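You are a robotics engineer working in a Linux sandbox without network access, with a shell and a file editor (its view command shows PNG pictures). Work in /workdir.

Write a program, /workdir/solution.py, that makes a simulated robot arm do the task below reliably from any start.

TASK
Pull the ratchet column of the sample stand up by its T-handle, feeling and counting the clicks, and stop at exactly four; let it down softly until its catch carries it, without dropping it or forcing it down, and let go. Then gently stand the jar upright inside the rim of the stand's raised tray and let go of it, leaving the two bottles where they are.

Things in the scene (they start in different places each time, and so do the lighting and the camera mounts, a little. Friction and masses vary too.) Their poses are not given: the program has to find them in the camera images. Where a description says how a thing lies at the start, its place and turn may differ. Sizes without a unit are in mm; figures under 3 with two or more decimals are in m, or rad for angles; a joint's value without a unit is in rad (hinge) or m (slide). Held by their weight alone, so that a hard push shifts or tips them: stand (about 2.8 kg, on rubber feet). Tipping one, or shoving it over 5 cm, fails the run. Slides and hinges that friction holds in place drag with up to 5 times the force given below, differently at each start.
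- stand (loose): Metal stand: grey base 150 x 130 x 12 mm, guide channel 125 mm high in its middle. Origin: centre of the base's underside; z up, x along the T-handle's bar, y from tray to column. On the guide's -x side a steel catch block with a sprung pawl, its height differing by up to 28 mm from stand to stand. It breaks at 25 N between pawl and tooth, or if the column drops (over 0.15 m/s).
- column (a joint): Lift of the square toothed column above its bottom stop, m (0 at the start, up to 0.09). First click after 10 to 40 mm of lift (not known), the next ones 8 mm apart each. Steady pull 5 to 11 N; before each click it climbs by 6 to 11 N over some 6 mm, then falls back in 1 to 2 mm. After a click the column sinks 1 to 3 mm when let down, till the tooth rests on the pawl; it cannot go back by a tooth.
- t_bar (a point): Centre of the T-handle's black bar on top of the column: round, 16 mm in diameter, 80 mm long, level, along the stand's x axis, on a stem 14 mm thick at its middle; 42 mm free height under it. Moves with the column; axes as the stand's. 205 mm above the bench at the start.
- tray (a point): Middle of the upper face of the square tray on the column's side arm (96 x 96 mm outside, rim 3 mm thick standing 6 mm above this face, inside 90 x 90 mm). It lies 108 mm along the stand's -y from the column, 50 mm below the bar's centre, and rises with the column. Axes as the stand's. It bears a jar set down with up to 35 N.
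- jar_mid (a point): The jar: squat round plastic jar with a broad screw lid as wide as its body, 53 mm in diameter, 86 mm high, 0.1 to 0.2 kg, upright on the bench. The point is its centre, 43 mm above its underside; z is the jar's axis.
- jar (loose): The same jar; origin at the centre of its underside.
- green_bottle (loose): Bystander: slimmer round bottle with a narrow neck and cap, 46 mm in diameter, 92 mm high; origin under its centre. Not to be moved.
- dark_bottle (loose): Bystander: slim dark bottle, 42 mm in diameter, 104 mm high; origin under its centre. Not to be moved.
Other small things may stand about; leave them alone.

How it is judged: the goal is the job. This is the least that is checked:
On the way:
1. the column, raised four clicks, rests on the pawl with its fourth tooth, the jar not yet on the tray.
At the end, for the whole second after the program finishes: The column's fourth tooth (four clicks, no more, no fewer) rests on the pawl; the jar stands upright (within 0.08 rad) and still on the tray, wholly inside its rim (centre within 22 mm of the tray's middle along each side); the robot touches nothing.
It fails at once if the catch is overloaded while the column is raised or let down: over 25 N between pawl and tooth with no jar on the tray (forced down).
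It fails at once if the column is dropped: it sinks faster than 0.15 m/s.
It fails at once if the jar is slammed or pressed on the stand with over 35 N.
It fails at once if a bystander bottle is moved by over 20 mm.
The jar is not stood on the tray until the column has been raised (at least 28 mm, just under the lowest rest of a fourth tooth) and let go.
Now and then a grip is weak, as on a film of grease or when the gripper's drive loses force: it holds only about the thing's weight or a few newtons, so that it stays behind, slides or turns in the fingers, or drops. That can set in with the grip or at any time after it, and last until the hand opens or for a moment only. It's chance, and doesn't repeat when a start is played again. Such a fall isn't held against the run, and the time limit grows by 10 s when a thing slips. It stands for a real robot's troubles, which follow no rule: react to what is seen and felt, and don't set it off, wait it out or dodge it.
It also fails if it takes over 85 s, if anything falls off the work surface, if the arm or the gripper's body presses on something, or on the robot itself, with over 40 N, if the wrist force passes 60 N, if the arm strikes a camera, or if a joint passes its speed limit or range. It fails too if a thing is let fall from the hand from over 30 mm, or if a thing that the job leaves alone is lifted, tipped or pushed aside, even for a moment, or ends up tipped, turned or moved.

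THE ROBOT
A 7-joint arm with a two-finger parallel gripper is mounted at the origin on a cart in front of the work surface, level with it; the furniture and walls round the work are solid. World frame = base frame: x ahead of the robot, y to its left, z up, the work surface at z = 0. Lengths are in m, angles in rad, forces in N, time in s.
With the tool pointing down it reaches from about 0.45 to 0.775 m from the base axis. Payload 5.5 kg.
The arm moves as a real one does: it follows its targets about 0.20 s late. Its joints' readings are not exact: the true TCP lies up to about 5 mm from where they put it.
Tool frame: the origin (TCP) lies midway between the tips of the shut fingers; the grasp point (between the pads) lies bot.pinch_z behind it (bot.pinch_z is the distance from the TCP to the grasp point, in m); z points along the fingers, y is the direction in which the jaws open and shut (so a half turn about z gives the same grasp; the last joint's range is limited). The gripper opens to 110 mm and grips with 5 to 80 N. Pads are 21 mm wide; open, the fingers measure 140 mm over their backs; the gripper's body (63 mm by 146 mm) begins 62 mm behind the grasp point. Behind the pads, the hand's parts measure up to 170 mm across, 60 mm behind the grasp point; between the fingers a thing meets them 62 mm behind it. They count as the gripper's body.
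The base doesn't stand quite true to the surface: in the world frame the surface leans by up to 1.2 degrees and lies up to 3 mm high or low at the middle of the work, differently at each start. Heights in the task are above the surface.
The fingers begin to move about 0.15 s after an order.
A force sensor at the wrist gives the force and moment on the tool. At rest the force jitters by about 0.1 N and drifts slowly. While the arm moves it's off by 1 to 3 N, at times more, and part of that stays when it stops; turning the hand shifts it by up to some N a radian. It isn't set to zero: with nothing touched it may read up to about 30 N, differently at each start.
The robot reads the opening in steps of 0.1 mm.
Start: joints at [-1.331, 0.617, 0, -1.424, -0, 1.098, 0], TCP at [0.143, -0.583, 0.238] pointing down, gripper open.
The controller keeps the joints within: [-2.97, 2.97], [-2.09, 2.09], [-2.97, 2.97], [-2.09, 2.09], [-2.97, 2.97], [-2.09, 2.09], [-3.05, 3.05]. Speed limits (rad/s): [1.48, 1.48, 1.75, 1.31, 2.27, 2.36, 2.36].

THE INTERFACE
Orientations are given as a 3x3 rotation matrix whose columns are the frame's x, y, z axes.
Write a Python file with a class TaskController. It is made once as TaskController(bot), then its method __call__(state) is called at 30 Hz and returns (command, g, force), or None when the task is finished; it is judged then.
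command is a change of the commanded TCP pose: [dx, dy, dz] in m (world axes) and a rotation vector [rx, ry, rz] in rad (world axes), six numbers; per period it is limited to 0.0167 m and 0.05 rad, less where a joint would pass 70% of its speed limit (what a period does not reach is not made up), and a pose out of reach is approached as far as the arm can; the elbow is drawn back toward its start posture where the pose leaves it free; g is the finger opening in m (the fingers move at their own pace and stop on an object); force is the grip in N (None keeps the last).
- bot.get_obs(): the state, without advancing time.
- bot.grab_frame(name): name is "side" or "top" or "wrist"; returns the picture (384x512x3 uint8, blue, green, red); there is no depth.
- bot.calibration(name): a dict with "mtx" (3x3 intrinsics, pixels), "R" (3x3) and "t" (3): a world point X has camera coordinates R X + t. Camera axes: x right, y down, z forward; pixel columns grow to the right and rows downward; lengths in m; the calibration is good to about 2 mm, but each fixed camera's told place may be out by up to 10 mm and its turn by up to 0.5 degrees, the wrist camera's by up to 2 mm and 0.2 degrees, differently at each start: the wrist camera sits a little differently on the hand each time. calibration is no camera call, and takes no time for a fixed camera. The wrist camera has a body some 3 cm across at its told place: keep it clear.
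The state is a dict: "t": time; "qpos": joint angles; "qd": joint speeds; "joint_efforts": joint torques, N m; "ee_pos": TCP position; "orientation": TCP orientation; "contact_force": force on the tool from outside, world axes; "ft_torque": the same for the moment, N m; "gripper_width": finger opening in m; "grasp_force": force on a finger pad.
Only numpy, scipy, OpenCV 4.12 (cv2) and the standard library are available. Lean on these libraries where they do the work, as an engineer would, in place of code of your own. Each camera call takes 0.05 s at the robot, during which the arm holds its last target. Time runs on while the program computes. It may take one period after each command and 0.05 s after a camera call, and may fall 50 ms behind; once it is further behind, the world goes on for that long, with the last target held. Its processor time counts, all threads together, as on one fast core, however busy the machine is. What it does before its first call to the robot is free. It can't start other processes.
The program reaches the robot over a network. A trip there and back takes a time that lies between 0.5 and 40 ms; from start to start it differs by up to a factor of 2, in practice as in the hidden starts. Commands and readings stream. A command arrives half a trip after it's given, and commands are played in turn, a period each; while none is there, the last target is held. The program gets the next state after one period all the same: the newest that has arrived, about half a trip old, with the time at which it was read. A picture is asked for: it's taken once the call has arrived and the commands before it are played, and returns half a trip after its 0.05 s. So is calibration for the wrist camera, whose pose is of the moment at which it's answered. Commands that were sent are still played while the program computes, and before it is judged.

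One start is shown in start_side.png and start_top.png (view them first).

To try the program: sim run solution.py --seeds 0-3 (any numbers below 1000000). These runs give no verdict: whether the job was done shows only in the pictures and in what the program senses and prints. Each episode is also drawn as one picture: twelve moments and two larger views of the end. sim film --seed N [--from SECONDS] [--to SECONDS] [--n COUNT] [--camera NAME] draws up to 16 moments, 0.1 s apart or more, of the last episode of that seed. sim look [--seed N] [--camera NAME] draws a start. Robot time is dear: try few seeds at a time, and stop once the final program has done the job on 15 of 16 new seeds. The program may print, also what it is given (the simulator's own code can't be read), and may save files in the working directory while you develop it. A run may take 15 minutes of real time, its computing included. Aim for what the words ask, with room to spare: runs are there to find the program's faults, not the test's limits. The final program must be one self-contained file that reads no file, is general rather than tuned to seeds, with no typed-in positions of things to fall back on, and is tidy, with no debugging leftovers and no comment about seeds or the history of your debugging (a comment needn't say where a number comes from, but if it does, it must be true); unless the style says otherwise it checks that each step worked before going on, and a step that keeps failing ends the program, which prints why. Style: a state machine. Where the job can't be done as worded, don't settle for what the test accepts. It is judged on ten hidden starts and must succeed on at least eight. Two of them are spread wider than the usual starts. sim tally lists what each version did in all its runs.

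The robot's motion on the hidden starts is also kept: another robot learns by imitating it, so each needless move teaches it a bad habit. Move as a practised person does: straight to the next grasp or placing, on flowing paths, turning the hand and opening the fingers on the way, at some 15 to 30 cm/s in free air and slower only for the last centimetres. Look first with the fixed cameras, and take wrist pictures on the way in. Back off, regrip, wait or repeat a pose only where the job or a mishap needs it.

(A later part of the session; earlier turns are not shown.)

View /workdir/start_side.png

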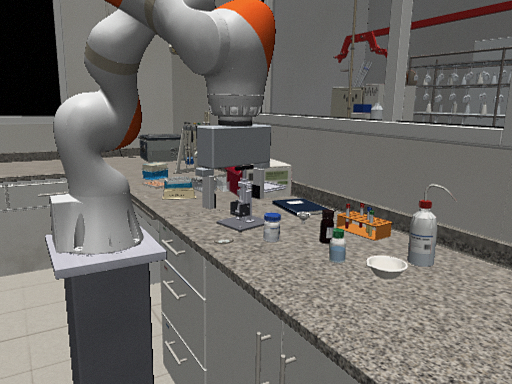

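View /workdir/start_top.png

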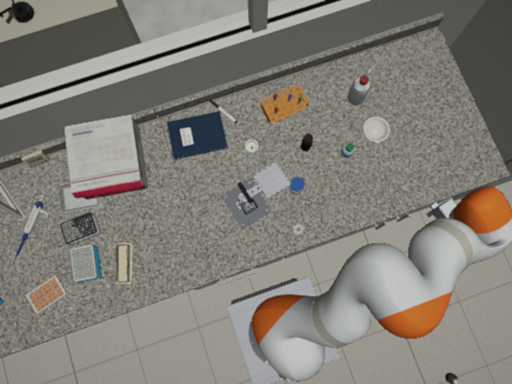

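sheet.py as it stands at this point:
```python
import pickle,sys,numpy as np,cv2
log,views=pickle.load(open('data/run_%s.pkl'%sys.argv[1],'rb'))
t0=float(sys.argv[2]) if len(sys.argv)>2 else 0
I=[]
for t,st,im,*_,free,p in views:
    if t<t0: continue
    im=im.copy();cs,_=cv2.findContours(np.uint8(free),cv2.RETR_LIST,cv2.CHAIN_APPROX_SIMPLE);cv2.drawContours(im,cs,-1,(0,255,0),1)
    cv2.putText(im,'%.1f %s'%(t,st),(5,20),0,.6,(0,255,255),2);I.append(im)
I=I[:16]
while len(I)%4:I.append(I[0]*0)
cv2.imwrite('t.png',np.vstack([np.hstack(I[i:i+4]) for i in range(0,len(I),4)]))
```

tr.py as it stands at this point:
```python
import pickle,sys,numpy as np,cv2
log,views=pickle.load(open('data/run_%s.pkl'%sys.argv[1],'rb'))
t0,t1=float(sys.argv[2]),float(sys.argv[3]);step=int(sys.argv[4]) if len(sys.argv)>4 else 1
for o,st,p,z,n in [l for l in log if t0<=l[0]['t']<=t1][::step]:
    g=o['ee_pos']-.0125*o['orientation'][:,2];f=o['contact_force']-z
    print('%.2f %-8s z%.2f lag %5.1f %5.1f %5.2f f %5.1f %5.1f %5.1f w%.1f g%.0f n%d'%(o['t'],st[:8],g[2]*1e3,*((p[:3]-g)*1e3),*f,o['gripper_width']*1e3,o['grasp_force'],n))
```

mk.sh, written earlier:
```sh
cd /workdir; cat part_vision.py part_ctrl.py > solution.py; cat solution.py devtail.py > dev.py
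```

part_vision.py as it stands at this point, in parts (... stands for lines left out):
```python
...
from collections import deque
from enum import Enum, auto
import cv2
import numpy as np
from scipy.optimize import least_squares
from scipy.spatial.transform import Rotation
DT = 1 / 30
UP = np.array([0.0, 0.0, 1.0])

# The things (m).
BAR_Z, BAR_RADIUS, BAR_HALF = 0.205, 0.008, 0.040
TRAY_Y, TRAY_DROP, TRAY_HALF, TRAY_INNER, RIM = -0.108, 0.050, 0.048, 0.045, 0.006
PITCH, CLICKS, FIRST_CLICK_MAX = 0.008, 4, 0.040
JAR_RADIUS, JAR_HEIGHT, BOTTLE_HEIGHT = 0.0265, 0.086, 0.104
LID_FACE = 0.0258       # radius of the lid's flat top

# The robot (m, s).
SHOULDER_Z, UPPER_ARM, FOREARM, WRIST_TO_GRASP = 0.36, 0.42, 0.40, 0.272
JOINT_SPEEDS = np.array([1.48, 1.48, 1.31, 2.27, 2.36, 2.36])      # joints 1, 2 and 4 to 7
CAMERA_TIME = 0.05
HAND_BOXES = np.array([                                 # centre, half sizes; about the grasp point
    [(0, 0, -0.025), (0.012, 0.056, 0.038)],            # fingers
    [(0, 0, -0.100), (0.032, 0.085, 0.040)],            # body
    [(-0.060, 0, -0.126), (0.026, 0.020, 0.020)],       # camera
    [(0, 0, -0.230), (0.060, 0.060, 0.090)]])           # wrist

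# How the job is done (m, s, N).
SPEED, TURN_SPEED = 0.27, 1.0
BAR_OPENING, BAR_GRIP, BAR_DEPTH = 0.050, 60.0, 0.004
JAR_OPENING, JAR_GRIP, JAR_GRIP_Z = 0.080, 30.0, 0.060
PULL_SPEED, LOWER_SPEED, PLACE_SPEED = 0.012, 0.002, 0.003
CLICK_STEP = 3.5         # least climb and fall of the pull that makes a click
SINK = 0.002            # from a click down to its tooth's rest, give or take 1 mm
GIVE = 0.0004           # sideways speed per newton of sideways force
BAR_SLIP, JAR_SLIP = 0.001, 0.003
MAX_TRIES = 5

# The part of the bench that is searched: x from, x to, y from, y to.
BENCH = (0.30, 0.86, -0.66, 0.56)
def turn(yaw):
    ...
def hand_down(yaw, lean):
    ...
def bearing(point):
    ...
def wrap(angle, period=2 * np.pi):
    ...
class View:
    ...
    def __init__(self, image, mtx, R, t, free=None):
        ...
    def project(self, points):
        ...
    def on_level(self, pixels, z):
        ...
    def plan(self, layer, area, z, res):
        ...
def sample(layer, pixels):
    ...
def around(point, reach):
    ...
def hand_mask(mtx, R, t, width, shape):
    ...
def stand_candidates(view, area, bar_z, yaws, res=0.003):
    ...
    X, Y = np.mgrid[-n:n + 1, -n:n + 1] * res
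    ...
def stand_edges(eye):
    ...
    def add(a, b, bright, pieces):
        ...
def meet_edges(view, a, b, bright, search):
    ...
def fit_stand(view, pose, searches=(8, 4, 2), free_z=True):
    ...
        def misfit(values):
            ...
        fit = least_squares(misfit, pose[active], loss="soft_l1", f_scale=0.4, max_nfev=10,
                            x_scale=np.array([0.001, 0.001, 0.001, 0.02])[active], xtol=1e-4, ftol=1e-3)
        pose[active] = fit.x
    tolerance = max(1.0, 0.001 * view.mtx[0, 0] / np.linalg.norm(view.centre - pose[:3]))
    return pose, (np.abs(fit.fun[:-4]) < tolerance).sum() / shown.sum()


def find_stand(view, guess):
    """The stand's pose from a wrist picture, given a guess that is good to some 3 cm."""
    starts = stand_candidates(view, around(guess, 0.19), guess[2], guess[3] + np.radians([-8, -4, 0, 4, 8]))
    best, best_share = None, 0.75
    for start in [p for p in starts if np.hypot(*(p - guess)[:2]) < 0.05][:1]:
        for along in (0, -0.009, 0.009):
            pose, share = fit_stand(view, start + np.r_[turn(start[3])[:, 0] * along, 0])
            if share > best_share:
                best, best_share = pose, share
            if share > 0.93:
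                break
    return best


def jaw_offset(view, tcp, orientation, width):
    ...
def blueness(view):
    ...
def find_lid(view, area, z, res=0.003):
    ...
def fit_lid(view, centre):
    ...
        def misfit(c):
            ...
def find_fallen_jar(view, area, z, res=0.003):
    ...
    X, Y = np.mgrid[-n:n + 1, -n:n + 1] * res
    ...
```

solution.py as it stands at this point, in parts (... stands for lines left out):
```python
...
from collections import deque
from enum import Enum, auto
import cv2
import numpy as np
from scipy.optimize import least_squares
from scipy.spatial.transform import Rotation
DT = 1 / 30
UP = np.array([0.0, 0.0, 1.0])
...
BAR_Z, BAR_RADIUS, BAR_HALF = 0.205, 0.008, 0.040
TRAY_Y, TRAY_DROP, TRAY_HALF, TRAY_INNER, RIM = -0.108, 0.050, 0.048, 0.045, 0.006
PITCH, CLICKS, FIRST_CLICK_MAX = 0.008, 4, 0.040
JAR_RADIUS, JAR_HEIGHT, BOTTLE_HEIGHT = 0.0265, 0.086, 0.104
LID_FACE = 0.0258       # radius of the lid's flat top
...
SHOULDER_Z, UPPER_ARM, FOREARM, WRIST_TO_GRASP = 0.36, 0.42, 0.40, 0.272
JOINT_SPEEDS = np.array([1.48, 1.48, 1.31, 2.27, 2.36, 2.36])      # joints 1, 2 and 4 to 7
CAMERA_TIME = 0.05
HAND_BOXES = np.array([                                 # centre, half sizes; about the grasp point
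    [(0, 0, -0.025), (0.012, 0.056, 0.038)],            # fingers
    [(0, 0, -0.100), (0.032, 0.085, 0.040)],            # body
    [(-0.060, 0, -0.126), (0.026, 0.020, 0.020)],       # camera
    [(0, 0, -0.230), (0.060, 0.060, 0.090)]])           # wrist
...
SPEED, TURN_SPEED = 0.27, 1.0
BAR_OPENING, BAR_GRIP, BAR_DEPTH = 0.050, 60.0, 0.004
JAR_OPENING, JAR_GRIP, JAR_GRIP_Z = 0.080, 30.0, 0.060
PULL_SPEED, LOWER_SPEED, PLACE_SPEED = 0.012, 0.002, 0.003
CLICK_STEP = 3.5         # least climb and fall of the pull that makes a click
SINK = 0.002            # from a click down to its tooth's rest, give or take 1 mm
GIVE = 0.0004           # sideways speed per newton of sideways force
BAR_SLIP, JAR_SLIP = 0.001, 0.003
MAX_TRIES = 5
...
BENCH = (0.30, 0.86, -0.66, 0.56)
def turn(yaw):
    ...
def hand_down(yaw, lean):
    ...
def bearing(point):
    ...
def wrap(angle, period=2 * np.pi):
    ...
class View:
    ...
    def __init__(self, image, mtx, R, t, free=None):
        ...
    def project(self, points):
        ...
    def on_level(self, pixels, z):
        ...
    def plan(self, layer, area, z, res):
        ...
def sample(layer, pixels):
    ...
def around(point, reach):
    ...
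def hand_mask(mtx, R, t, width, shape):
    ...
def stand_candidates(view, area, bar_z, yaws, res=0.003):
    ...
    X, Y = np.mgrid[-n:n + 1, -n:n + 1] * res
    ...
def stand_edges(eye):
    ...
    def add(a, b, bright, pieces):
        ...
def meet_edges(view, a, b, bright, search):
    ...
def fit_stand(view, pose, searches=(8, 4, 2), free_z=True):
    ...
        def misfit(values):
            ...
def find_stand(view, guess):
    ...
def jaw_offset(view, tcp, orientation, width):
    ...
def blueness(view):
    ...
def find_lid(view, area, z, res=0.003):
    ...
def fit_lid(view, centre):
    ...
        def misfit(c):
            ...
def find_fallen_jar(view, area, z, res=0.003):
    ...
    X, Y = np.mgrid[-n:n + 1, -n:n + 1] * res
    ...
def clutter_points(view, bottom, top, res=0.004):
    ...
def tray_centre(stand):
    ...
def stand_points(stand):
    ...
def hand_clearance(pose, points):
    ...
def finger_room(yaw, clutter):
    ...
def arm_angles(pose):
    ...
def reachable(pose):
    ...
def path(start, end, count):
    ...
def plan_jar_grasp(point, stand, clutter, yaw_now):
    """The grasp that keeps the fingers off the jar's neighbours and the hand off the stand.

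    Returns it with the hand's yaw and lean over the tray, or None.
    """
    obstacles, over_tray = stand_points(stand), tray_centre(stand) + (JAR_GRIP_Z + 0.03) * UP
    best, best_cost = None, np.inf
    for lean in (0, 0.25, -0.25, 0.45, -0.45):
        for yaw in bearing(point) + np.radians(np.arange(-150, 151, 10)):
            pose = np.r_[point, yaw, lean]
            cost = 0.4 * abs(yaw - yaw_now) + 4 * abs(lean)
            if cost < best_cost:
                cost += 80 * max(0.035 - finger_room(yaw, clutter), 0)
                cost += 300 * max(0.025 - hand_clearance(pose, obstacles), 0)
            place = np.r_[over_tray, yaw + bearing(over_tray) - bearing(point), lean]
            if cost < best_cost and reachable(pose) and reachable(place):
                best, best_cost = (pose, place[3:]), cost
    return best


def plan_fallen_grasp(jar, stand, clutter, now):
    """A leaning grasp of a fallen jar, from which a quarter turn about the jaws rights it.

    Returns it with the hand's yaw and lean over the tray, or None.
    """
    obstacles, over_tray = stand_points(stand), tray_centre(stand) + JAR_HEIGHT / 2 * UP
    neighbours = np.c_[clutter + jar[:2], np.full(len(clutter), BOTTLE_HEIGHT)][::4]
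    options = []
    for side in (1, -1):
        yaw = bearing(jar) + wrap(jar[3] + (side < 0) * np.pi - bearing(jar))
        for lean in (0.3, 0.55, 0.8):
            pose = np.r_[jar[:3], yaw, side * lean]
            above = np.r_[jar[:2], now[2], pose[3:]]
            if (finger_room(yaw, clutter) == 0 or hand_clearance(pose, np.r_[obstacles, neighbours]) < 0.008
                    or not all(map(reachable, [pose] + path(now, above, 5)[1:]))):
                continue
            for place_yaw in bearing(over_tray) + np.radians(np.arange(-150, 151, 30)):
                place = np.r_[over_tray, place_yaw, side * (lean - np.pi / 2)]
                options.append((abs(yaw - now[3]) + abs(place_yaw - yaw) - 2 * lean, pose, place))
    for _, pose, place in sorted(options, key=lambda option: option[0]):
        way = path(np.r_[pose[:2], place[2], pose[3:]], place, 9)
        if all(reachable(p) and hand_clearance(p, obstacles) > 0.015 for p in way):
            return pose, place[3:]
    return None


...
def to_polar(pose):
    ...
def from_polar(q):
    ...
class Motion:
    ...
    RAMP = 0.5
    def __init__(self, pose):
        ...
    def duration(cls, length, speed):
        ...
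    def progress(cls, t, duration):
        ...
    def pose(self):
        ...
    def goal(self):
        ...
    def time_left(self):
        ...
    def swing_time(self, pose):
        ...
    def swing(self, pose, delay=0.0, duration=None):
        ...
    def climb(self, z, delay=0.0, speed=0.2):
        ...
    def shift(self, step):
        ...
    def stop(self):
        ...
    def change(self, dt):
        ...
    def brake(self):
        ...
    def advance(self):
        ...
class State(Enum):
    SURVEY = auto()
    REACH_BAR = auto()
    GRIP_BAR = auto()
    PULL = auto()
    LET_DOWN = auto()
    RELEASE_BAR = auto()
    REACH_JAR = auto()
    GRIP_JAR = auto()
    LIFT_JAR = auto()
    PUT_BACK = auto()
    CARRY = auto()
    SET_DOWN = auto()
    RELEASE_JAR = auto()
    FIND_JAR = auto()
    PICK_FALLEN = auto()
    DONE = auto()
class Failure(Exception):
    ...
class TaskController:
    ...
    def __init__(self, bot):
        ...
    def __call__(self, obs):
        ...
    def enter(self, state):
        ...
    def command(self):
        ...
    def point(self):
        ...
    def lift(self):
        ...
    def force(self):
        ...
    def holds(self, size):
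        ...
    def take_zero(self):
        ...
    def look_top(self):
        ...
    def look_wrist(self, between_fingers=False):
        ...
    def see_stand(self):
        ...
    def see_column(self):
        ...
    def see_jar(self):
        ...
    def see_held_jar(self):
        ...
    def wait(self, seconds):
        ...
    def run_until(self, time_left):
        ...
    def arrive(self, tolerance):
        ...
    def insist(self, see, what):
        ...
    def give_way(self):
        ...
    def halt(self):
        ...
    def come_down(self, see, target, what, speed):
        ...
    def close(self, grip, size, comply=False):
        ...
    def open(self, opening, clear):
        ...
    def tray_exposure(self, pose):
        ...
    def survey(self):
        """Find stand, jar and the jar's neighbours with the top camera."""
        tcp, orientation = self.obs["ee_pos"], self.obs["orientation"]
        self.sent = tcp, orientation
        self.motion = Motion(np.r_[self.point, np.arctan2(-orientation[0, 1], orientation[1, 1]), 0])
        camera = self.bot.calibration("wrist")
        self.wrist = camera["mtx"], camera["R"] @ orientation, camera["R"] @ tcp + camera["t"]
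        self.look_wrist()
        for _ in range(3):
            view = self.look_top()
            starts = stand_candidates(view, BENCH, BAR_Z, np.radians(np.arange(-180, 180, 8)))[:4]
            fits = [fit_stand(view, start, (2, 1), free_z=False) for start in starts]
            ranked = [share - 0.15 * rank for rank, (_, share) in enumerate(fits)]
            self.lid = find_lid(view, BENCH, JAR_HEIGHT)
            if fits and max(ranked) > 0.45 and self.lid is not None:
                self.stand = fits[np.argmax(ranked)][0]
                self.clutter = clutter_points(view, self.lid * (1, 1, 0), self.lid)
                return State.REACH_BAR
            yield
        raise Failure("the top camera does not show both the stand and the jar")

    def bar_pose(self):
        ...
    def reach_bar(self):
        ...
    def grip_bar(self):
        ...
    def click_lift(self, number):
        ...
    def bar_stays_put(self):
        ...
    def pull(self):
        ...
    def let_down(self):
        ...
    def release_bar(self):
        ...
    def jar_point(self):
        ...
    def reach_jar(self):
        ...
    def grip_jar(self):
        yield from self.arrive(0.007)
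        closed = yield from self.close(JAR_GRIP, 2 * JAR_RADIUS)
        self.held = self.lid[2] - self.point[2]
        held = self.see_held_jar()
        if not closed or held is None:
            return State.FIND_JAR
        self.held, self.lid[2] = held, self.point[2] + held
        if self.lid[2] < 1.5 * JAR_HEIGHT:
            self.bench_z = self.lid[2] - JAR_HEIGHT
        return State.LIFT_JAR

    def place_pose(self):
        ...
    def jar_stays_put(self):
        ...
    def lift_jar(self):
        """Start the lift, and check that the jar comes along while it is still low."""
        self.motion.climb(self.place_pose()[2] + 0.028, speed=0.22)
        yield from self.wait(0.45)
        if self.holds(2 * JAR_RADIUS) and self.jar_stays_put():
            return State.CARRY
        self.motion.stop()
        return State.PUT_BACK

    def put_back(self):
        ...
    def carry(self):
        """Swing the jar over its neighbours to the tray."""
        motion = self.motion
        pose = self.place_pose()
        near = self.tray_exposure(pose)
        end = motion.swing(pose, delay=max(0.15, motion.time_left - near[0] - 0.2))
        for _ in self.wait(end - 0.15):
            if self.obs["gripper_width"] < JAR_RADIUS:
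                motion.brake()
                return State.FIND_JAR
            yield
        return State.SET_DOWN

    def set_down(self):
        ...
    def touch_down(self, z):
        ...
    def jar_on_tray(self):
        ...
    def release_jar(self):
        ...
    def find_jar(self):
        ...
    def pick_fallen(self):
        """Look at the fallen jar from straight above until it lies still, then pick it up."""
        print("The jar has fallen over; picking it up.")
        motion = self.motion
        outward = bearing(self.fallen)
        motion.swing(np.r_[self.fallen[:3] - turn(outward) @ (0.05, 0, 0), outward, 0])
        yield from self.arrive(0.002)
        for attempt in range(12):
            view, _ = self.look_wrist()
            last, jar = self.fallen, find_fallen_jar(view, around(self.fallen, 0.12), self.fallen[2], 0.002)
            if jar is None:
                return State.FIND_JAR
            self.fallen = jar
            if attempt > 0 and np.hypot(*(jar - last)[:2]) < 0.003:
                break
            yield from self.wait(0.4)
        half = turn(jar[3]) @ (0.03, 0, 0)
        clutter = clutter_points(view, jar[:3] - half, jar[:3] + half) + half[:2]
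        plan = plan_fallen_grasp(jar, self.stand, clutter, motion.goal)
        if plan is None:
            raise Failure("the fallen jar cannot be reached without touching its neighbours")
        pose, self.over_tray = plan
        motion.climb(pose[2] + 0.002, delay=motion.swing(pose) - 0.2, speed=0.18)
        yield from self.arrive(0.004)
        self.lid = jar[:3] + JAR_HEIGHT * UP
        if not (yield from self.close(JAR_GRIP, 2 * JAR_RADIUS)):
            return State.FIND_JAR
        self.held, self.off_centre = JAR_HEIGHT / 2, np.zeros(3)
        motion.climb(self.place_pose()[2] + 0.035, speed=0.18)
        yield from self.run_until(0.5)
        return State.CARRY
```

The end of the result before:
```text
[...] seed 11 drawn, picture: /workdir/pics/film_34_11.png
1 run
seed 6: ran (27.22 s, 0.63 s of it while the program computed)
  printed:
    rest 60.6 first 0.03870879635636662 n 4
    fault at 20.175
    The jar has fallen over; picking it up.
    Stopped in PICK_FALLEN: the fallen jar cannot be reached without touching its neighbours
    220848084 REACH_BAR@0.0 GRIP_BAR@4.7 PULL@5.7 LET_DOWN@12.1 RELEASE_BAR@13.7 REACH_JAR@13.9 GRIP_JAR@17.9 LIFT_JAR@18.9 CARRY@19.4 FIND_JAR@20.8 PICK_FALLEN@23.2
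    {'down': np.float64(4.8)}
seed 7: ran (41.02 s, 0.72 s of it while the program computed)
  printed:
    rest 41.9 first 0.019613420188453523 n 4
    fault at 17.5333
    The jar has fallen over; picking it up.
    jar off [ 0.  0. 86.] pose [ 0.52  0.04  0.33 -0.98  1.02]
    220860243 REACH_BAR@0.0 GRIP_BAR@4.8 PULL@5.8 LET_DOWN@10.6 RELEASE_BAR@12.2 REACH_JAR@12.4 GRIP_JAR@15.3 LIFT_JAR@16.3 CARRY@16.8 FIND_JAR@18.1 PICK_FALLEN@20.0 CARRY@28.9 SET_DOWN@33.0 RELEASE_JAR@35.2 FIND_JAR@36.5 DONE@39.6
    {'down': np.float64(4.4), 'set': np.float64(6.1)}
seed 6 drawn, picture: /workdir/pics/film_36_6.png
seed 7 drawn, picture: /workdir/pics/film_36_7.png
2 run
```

```bash
cd /workdir; python3 sheet.py 220860243 18; cp t.png t1.png;  python3 sheet.py 220848084 23; python3 -c "
import cv2,numpy as np;cv2.imwrite('t.png',np.vstack([cv2.imread('t1.png'),cv2.imread('t.png')]))"; sim film --seed 7 --from 24 --to 39 --n 16 --camera side; python3 tr.py 220860243 27.5 36.5 6
```

View /workdir/t.png

```text
picture: /workdir/pics/part_0_7.png
27.52 PICK_FAL z28.31 lag   0.0  -0.0  0.44 f  -0.9  -0.3   2.9 w49.4 g30 n4
27.72 PICK_FAL z28.92 lag   0.0   0.0 12.63 f  -0.3  -0.2  -1.5 w49.4 g30 n4
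27.92 PICK_FAL z38.93 lag   0.1   0.0 34.25 f   0.2  -1.4  -3.3 w49.4 g30 n4
28.12 PICK_FAL z65.57 lag  -0.1   0.1 43.61 f  -1.0  -0.0  -1.2 w49.4 g30 n4
28.32 PICK_FAL z99.99 lag  -0.2   0.2 45.18 f   0.3   0.8  -0.8 w49.4 g30 n4
28.52 PICK_FAL z135.76 lag  -0.3   0.2 45.41 f  -0.8   0.7  -1.4 w49.4 g30 n4
28.72 PICK_FAL z171.73 lag  -0.3   0.2 45.45 f  -0.1  -0.0  -2.2 w49.4 g30 n4
28.92 CARRY    z207.69 lag  -0.3   0.2 44.67 f   0.7   0.0  -1.5 w49.4 g30 n4
29.12 CARRY    z242.76 lag  -0.3   1.0 31.59 f  -0.5   0.9   0.3 w49.4 g30 n4
29.32 CARRY    z267.67 lag   0.1   7.6 10.36 f  -0.2  -0.4   0.8 w49.4 g30 n4
29.52 CARRY    z276.16 lag   0.1  15.6  1.86 f   1.1  -0.3   0.1 w49.4 g30 n4
29.72 CARRY    z277.42 lag  -0.3  17.8  0.60 f  -0.1  -1.0  -1.1 w49.4 g30 n4
29.92 CARRY    z277.48 lag  -0.7  18.0  0.54 f  -0.1  -0.5  -1.9 w49.4 g30 n4
30.12 CARRY    z277.46 lag  -1.0  17.9  0.56 f   0.7   0.3  -1.7 w49.4 g30 n4
30.32 CARRY    z277.53 lag  -1.4  17.8  0.50 f  -0.2   0.0   0.9 w49.4 g30 n4
30.52 CARRY    z277.58 lag  -1.8  17.6  0.44 f   0.6  -0.8  -0.2 w49.4 g30 n4
30.72 CARRY    z277.65 lag  -2.4  17.5  0.37 f  -0.4  -0.2  -0.3 w49.4 g30 n4
30.92 CARRY    z277.66 lag  -2.8  17.4  0.36 f   1.1  -1.2  -1.5 w49.4 g30 n4
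31.12 CARRY    z277.76 lag  -3.3  17.2  0.27 f   0.1  -0.8   0.6 w49.4 g30 n4
31.32 CARRY    z277.77 lag  -3.7  17.1  0.26 f   0.1   0.5  -1.0 w49.4 g30 n4
31.52 CARRY    z277.75 lag  -4.1  16.8  0.27 f   0.2   0.2  -0.7 w49.4 g30 n4
31.72 CARRY    z277.73 lag  -4.5  16.5  0.29 f   0.5  -0.0  -0.7 w49.4 g30 n4
31.92 CARRY    z277.63 lag  -4.8  16.2  0.39 f   0.4   0.9  -1.4 w49.4 g30 n4
32.12 CARRY    z277.60 lag  -5.1  15.9  0.43 f  -0.4   0.1  -0.3 w49.4 g30 n4
32.32 CARRY    z277.51 lag  -5.4  15.6  0.51 f  -0.1   0.7  -2.0 w49.4 g30 n4
32.52 CARRY    z277.45 lag  -5.7  15.4  0.58 f  -0.7   1.5  -1.8 w49.4 g30 n4
32.72 CARRY    z277.43 lag  -5.9  14.8  0.59 f  -0.1   0.5  -0.6 w49.4 g30 n4
32.92 CARRY    z277.47 lag  -4.2  10.1  0.55 f   0.1   0.0  -1.0 w49.4 g30 n4
33.12 SET_DOWN z277.68 lag  -1.3   3.3  0.35 f  -0.7  -0.3  -0.8 w49.4 g30 n4
33.40 SET_DOWN z277.94 lag  -0.1   0.3 -0.47 f   0.4   0.1  -0.1 w49.4 g30 n4
33.60 SET_DOWN z277.40 lag  -0.0   0.1 -6.38 f  -0.3   0.1   0.1 w49.4 g30 n4
33.80 SET_DOWN z272.34 lag  -0.1   0.0 -13.97 f  -0.3  -0.1   0.8 w49.4 g30 n4
34.00 SET_DOWN z261.45 lag  -0.0   0.0 -13.03 f   0.0  -0.1  -0.4 w49.4 g30 n4
34.20 SET_DOWN z251.19 lag  -0.0   0.0 -5.36 f   0.1  -0.3  -0.1 w49.4 g30 n4
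34.40 SET_DOWN z246.73 lag   0.0   0.0 -1.50 f   0.1   0.6  -0.3 w49.4 g30 n4
34.60 SET_DOWN z245.45 lag  -0.0   0.0 -0.82 f   0.3   0.5   0.1 w49.4 g30 n4
34.80 SET_DOWN z244.75 lag  -0.0   0.0 -0.73 f  -0.2  -0.0   0.2 w49.4 g30 n4
35.00 SET_DOWN z244.12 lag  -0.0   0.0 -0.70 f   0.3   0.4  -0.0 w49.4 g30 n4
35.20 RELEASE_ z243.70 lag   0.0   0.0  0.10 f  -0.1  -1.2   5.4 w49.4 g30 n4
35.40 RELEASE_ z243.73 lag  -0.0  -0.0  0.07 f   0.1  -0.0   1.3 w61.0 g0 n4
35.60 RELEASE_ z243.83 lag   0.0  -0.0  3.62 f   0.2  -0.1   1.2 w79.8 g0 n4
35.80 RELEASE_ z246.96 lag   0.0   0.0 19.83 f  -0.5   0.9  -0.4 w80.0 g0 n4
36.00 RELEASE_ z262.47 lag  -0.0   0.0 33.77 f  -0.9   0.4  -1.3 w80.0 g0 n4
36.20 RELEASE_ z288.86 lag  -0.2   0.0 30.49 f  -1.5  -0.7   2.1 w80.0 g0 n4
36.40 RELEASE_ z312.83 lag  -0.2   0.0 13.14 f   0.5   1.2   2.0 w80.0 g0 n4
```

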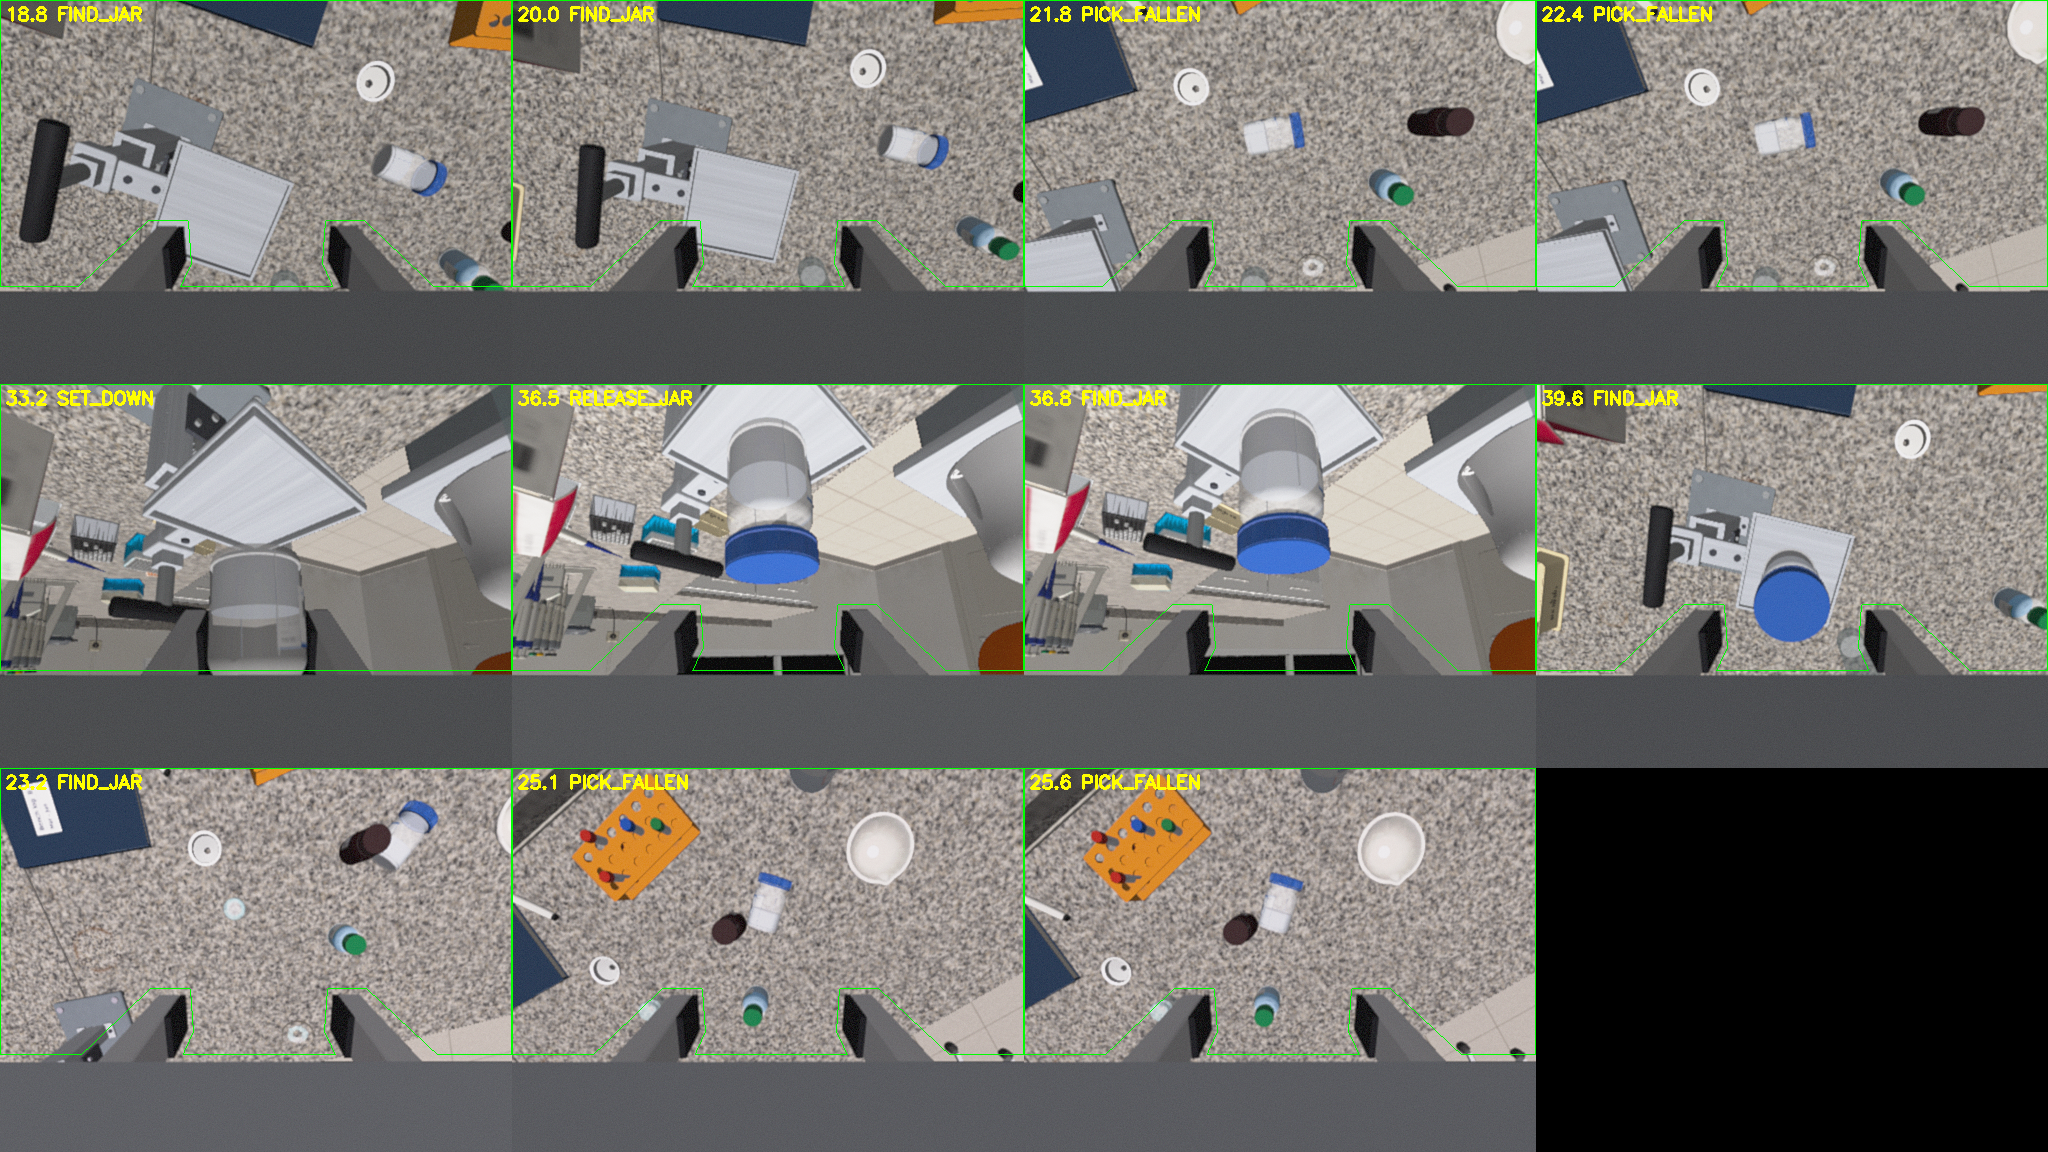

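```bash
cd /workdir; python3 - <<'E'
def rep(a,b):
    global s
    assert s.count(a)==1,(a,s.count(a)); s=s.replace(a,b)
def span(a,b,new):
    global s
    i=s.index(a);j=s.index(b,i) if b else len(s);s=s[:i]+new+s[j:]
s=open('part_vision.py').read()
rep("0.080, 30.0, 0.060","0.080, 30.0, 0.056")
rep("LID_FACE =","JAR_WIDTH = 0.050       # finger opening on the jar's body\nLID_FACE =")
rep("def find_stand(view, guess):",'''def survey_stand(view):
    """The stand's pose from a picture of the whole bench, or None."""
    starts = stand_candidates(view, BENCH, BAR_Z, np.radians(np.arange(-180, 180, 8)))[:4]
    fits = [fit_stand(view, start, (2, 1), free_z=False) for start in starts]
    ranked = [share - 0.15 * rank for rank, (_, share) in enumerate(fits)]
    return fits[np.argmax(ranked)][0] if fits and max(ranked) > 0.4 else None


def find_stand(view, guess):''')
open('part_vision.py','w').write(s)
s=open('part_ctrl.py').read()
s=s.replace("2 * JAR_RADIUS)","JAR_WIDTH)")
span("            starts = stand_candidates(view, BENCH","                self.clutter = clutter_points(view, self.lid *",'''            self.stand, self.lid = survey_stand(view), find_lid(view, BENCH, JAR_HEIGHT)
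            if self.stand is not None and self.lid is not None:
''')
rep("for lean in (0.3, 0.55, 0.8):","for lean in (0.05, 0.3, 0.55, 0.8):")
rep('''        if not closed or held is None:
            return State.FIND_JAR
''','''        if held is None:
            return State.FIND_JAR
        if not closed:
            yield from self.open(JAR_OPENING, 0.062)
            return State.GRIP_JAR
''')
span("        for _ in self.wait(end - 0.15):","        return State.SET_DOWN",'''        width = self.obs["gripper_width"]
        for _ in self.wait(end - 0.15):
            if self.obs["gripper_width"] < JAR_RADIUS:
                motion.brake()
                return State.FIND_JAR
            if abs(self.obs["gripper_width"] - width) > 0.001:      # the jar is shifting in the fingers
                width, self.grip = self.obs["gripper_width"], 2 * JAR_GRIP
                if not self.jar_stays_put():
                    motion.climb(self.place_pose()[2] + CARRY_HEIGHT)
            yield
''')
rep("self.place_pose()[2] + 0.028","self.place_pose()[2] + CARRY_HEIGHT")
rep("self.place_pose()[2] + 0.035","self.place_pose()[2] + CARRY_HEIGHT + 0.007")
rep("(JAR_GRIP_Z + 0.03)","(JAR_GRIP_Z + CARRY_HEIGHT)")
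open('part_ctrl.py','w').write(s)
s=open('part_vision.py').read()
rep("CLICK_STEP = 3.5         #","CARRY_HEIGHT = 0.030    # of the jar's underside above the tray\nCLICK_STEP = 3.5        #")
open('part_vision.py','w').write(s)
E
sh mk.sh; for s in $(seq 124 199); do sim look --seed $s --camera top; done >> looks.txt
cat > t5.py <<'E'
from solution import *
import pickle,glob
np.set_printoptions(suppress=True,precision=3,linewidth=160)
c=pickle.load(open('data/cap_219535465.pkl','rb'))['top'][1]
F=['start_top.png']+[l.split()[1] for l in open('/workdir/looks.txt')]
I=[];S=[]
for k,f in enumerate(F):
    im=cv2.imread(f);v=View(im,c['mtx'],c['R'],c['t'])
    st=stand_candidates(v,BENCH,BAR_Z,np.radians(np.arange(-180,180,8)))[:4]
    sh=[round(fit_stand(v,x,(2,1),False)[1],2) for x in st]
    p=survey_stand(v);l=find_lid(v,BENCH,.086)
    if p is None or l is None: print(k,'NONE',p,l,sh);continue
    cl=clutter_points(v,l*(1,1,0),l);q=p+(0,0,.045,0)
    pl=plan_jar_grasp(l-(0,0,.03),q,cl,p[3])
    d=np.hypot(*(l-tray_centre(p))[:2]);S.append(np.r_[p,l,d])
    if sh[0]<.7 or max(sh[1:]+[0])-.15>sh[0]-.1 or pl is None or pl[0][4] or d<.14: print(k+99,p,sh,l,round(d,3),pl, pl and (hand_clearance(pl[0],stand_points(q)),finger_room(pl[0][3],cl)))
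    im=cv2.resize(im,None,fx=1,fy=1)
    a=np.int32(v.project(np.array([p[:3],tray_centre(p),l])));cv2.line(im,a[0],a[1],(0,0,255))
    if pl:
        y=turn(pl[0][3])[:,1]*.056;b=np.int32(v.project(np.array([l-y,l+y])));cv2.line(im,b[0],b[1],(0,255,255))
    I.append(im[110:250,160:360])
print(np.min(S,0),np.max(S,0))
I=I[:100]+[I[0]*0]*(100-len(I))
cv2.imwrite('t.png',np.vstack([np.hstack(I[i:i+10]) for i in range(0,100,10)]))
E
python3 t5.py
```

View /workdir/t.png

```text
99 [ 0.492 -0.031  0.205  0.178] [np.float64(1.0), np.float64(0.46), np.float64(0.31), np.float64(0.36)] [ 0.477 -0.225  0.086] 0.094 (array([ 0.477, -0.225,  0.056, -1.662,  0.45 ]), array([-1.485,  0.45 ])) (np.float64(0.017296133199222314), np.float64(0.01907975484023064))
101 [0.569 0.112 0.205 0.071] [np.float64(0.64), np.float64(0.36), 0.0, np.float64(0.57)] [ 0.42  -0.18   0.086] 0.242 (array([ 0.42 , -0.18 ,  0.056,  0.119,  0.   ]), array([0.531, 0.   ])) (np.float64(0.0891016084648306), np.float64(0.16125120327475154))
115 [0.444 0.146 0.205 0.187] [0.0, np.float64(0.41), 0.0, np.float64(1.0)] [ 0.54  -0.21   0.086] 0.261 (array([ 0.54 , -0.21 ,  0.056,  0.153,  0.   ]), array([0.609, 0.   ])) (np.float64(0.12524014608672548), np.float64(0.10091661663433932))
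131 [ 0.653  0.14   0.205 -0.291] [np.float64(0.64), 0.0, np.float64(0.47), np.float64(0.34)] [ 0.597 -0.336  0.086] 0.373 (array([ 0.597, -0.336,  0.056,  0.186,  0.   ]), array([0.757, 0.   ])) (np.float64(0.22713999727854067), np.float64(0.022370461113374714))
155 [0.514 0.134 0.205 0.09 ] [np.float64(0.57), np.float64(0.61), 0.0, np.float64(0.5)] [ 0.615 -0.195  0.086] 0.239 (array([ 0.615, -0.195,  0.056,  0.042,  0.   ]), array([0.399, 0.   ])) (np.float64(0.09432809440376948), np.float64(0.05481089666320644))
177 [ 0.541 -0.359  0.205 -0.909] [np.float64(0.43), np.float64(0.41), np.float64(0.25), np.float64(0.21)] [ 0.606 -0.228  0.086] 0.248 (array([ 0.606, -0.228,  0.056, -0.883,  0.   ]), array([-1.274,  0.   ])) (np.float64(0.03537520906013481), np.float64(0.08015668528959213))
91 NONE None [ 0.528 -0.378  0.086] [np.float64(0.34), np.float64(0.32), np.float64(0.29), 0.0]
195 [ 0.562  0.058  0.205 -0.05 ] [np.float64(0.86), np.float64(0.64), 0.0, np.float64(0.39)] [ 0.549 -0.156  0.086] 0.107 (array([ 0.549, -0.156,  0.056, -1.499,  0.25 ]), array([-1.31,  0.25])) (np.float64(0.029421189626834997), np.float64(0.0412849696949866))
[ 0.407 -0.359  0.205 -0.909  0.345 -0.501  0.086  0.094] [ 0.653  0.297  0.205  0.43   0.693 -0.153  0.086  0.611]
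```

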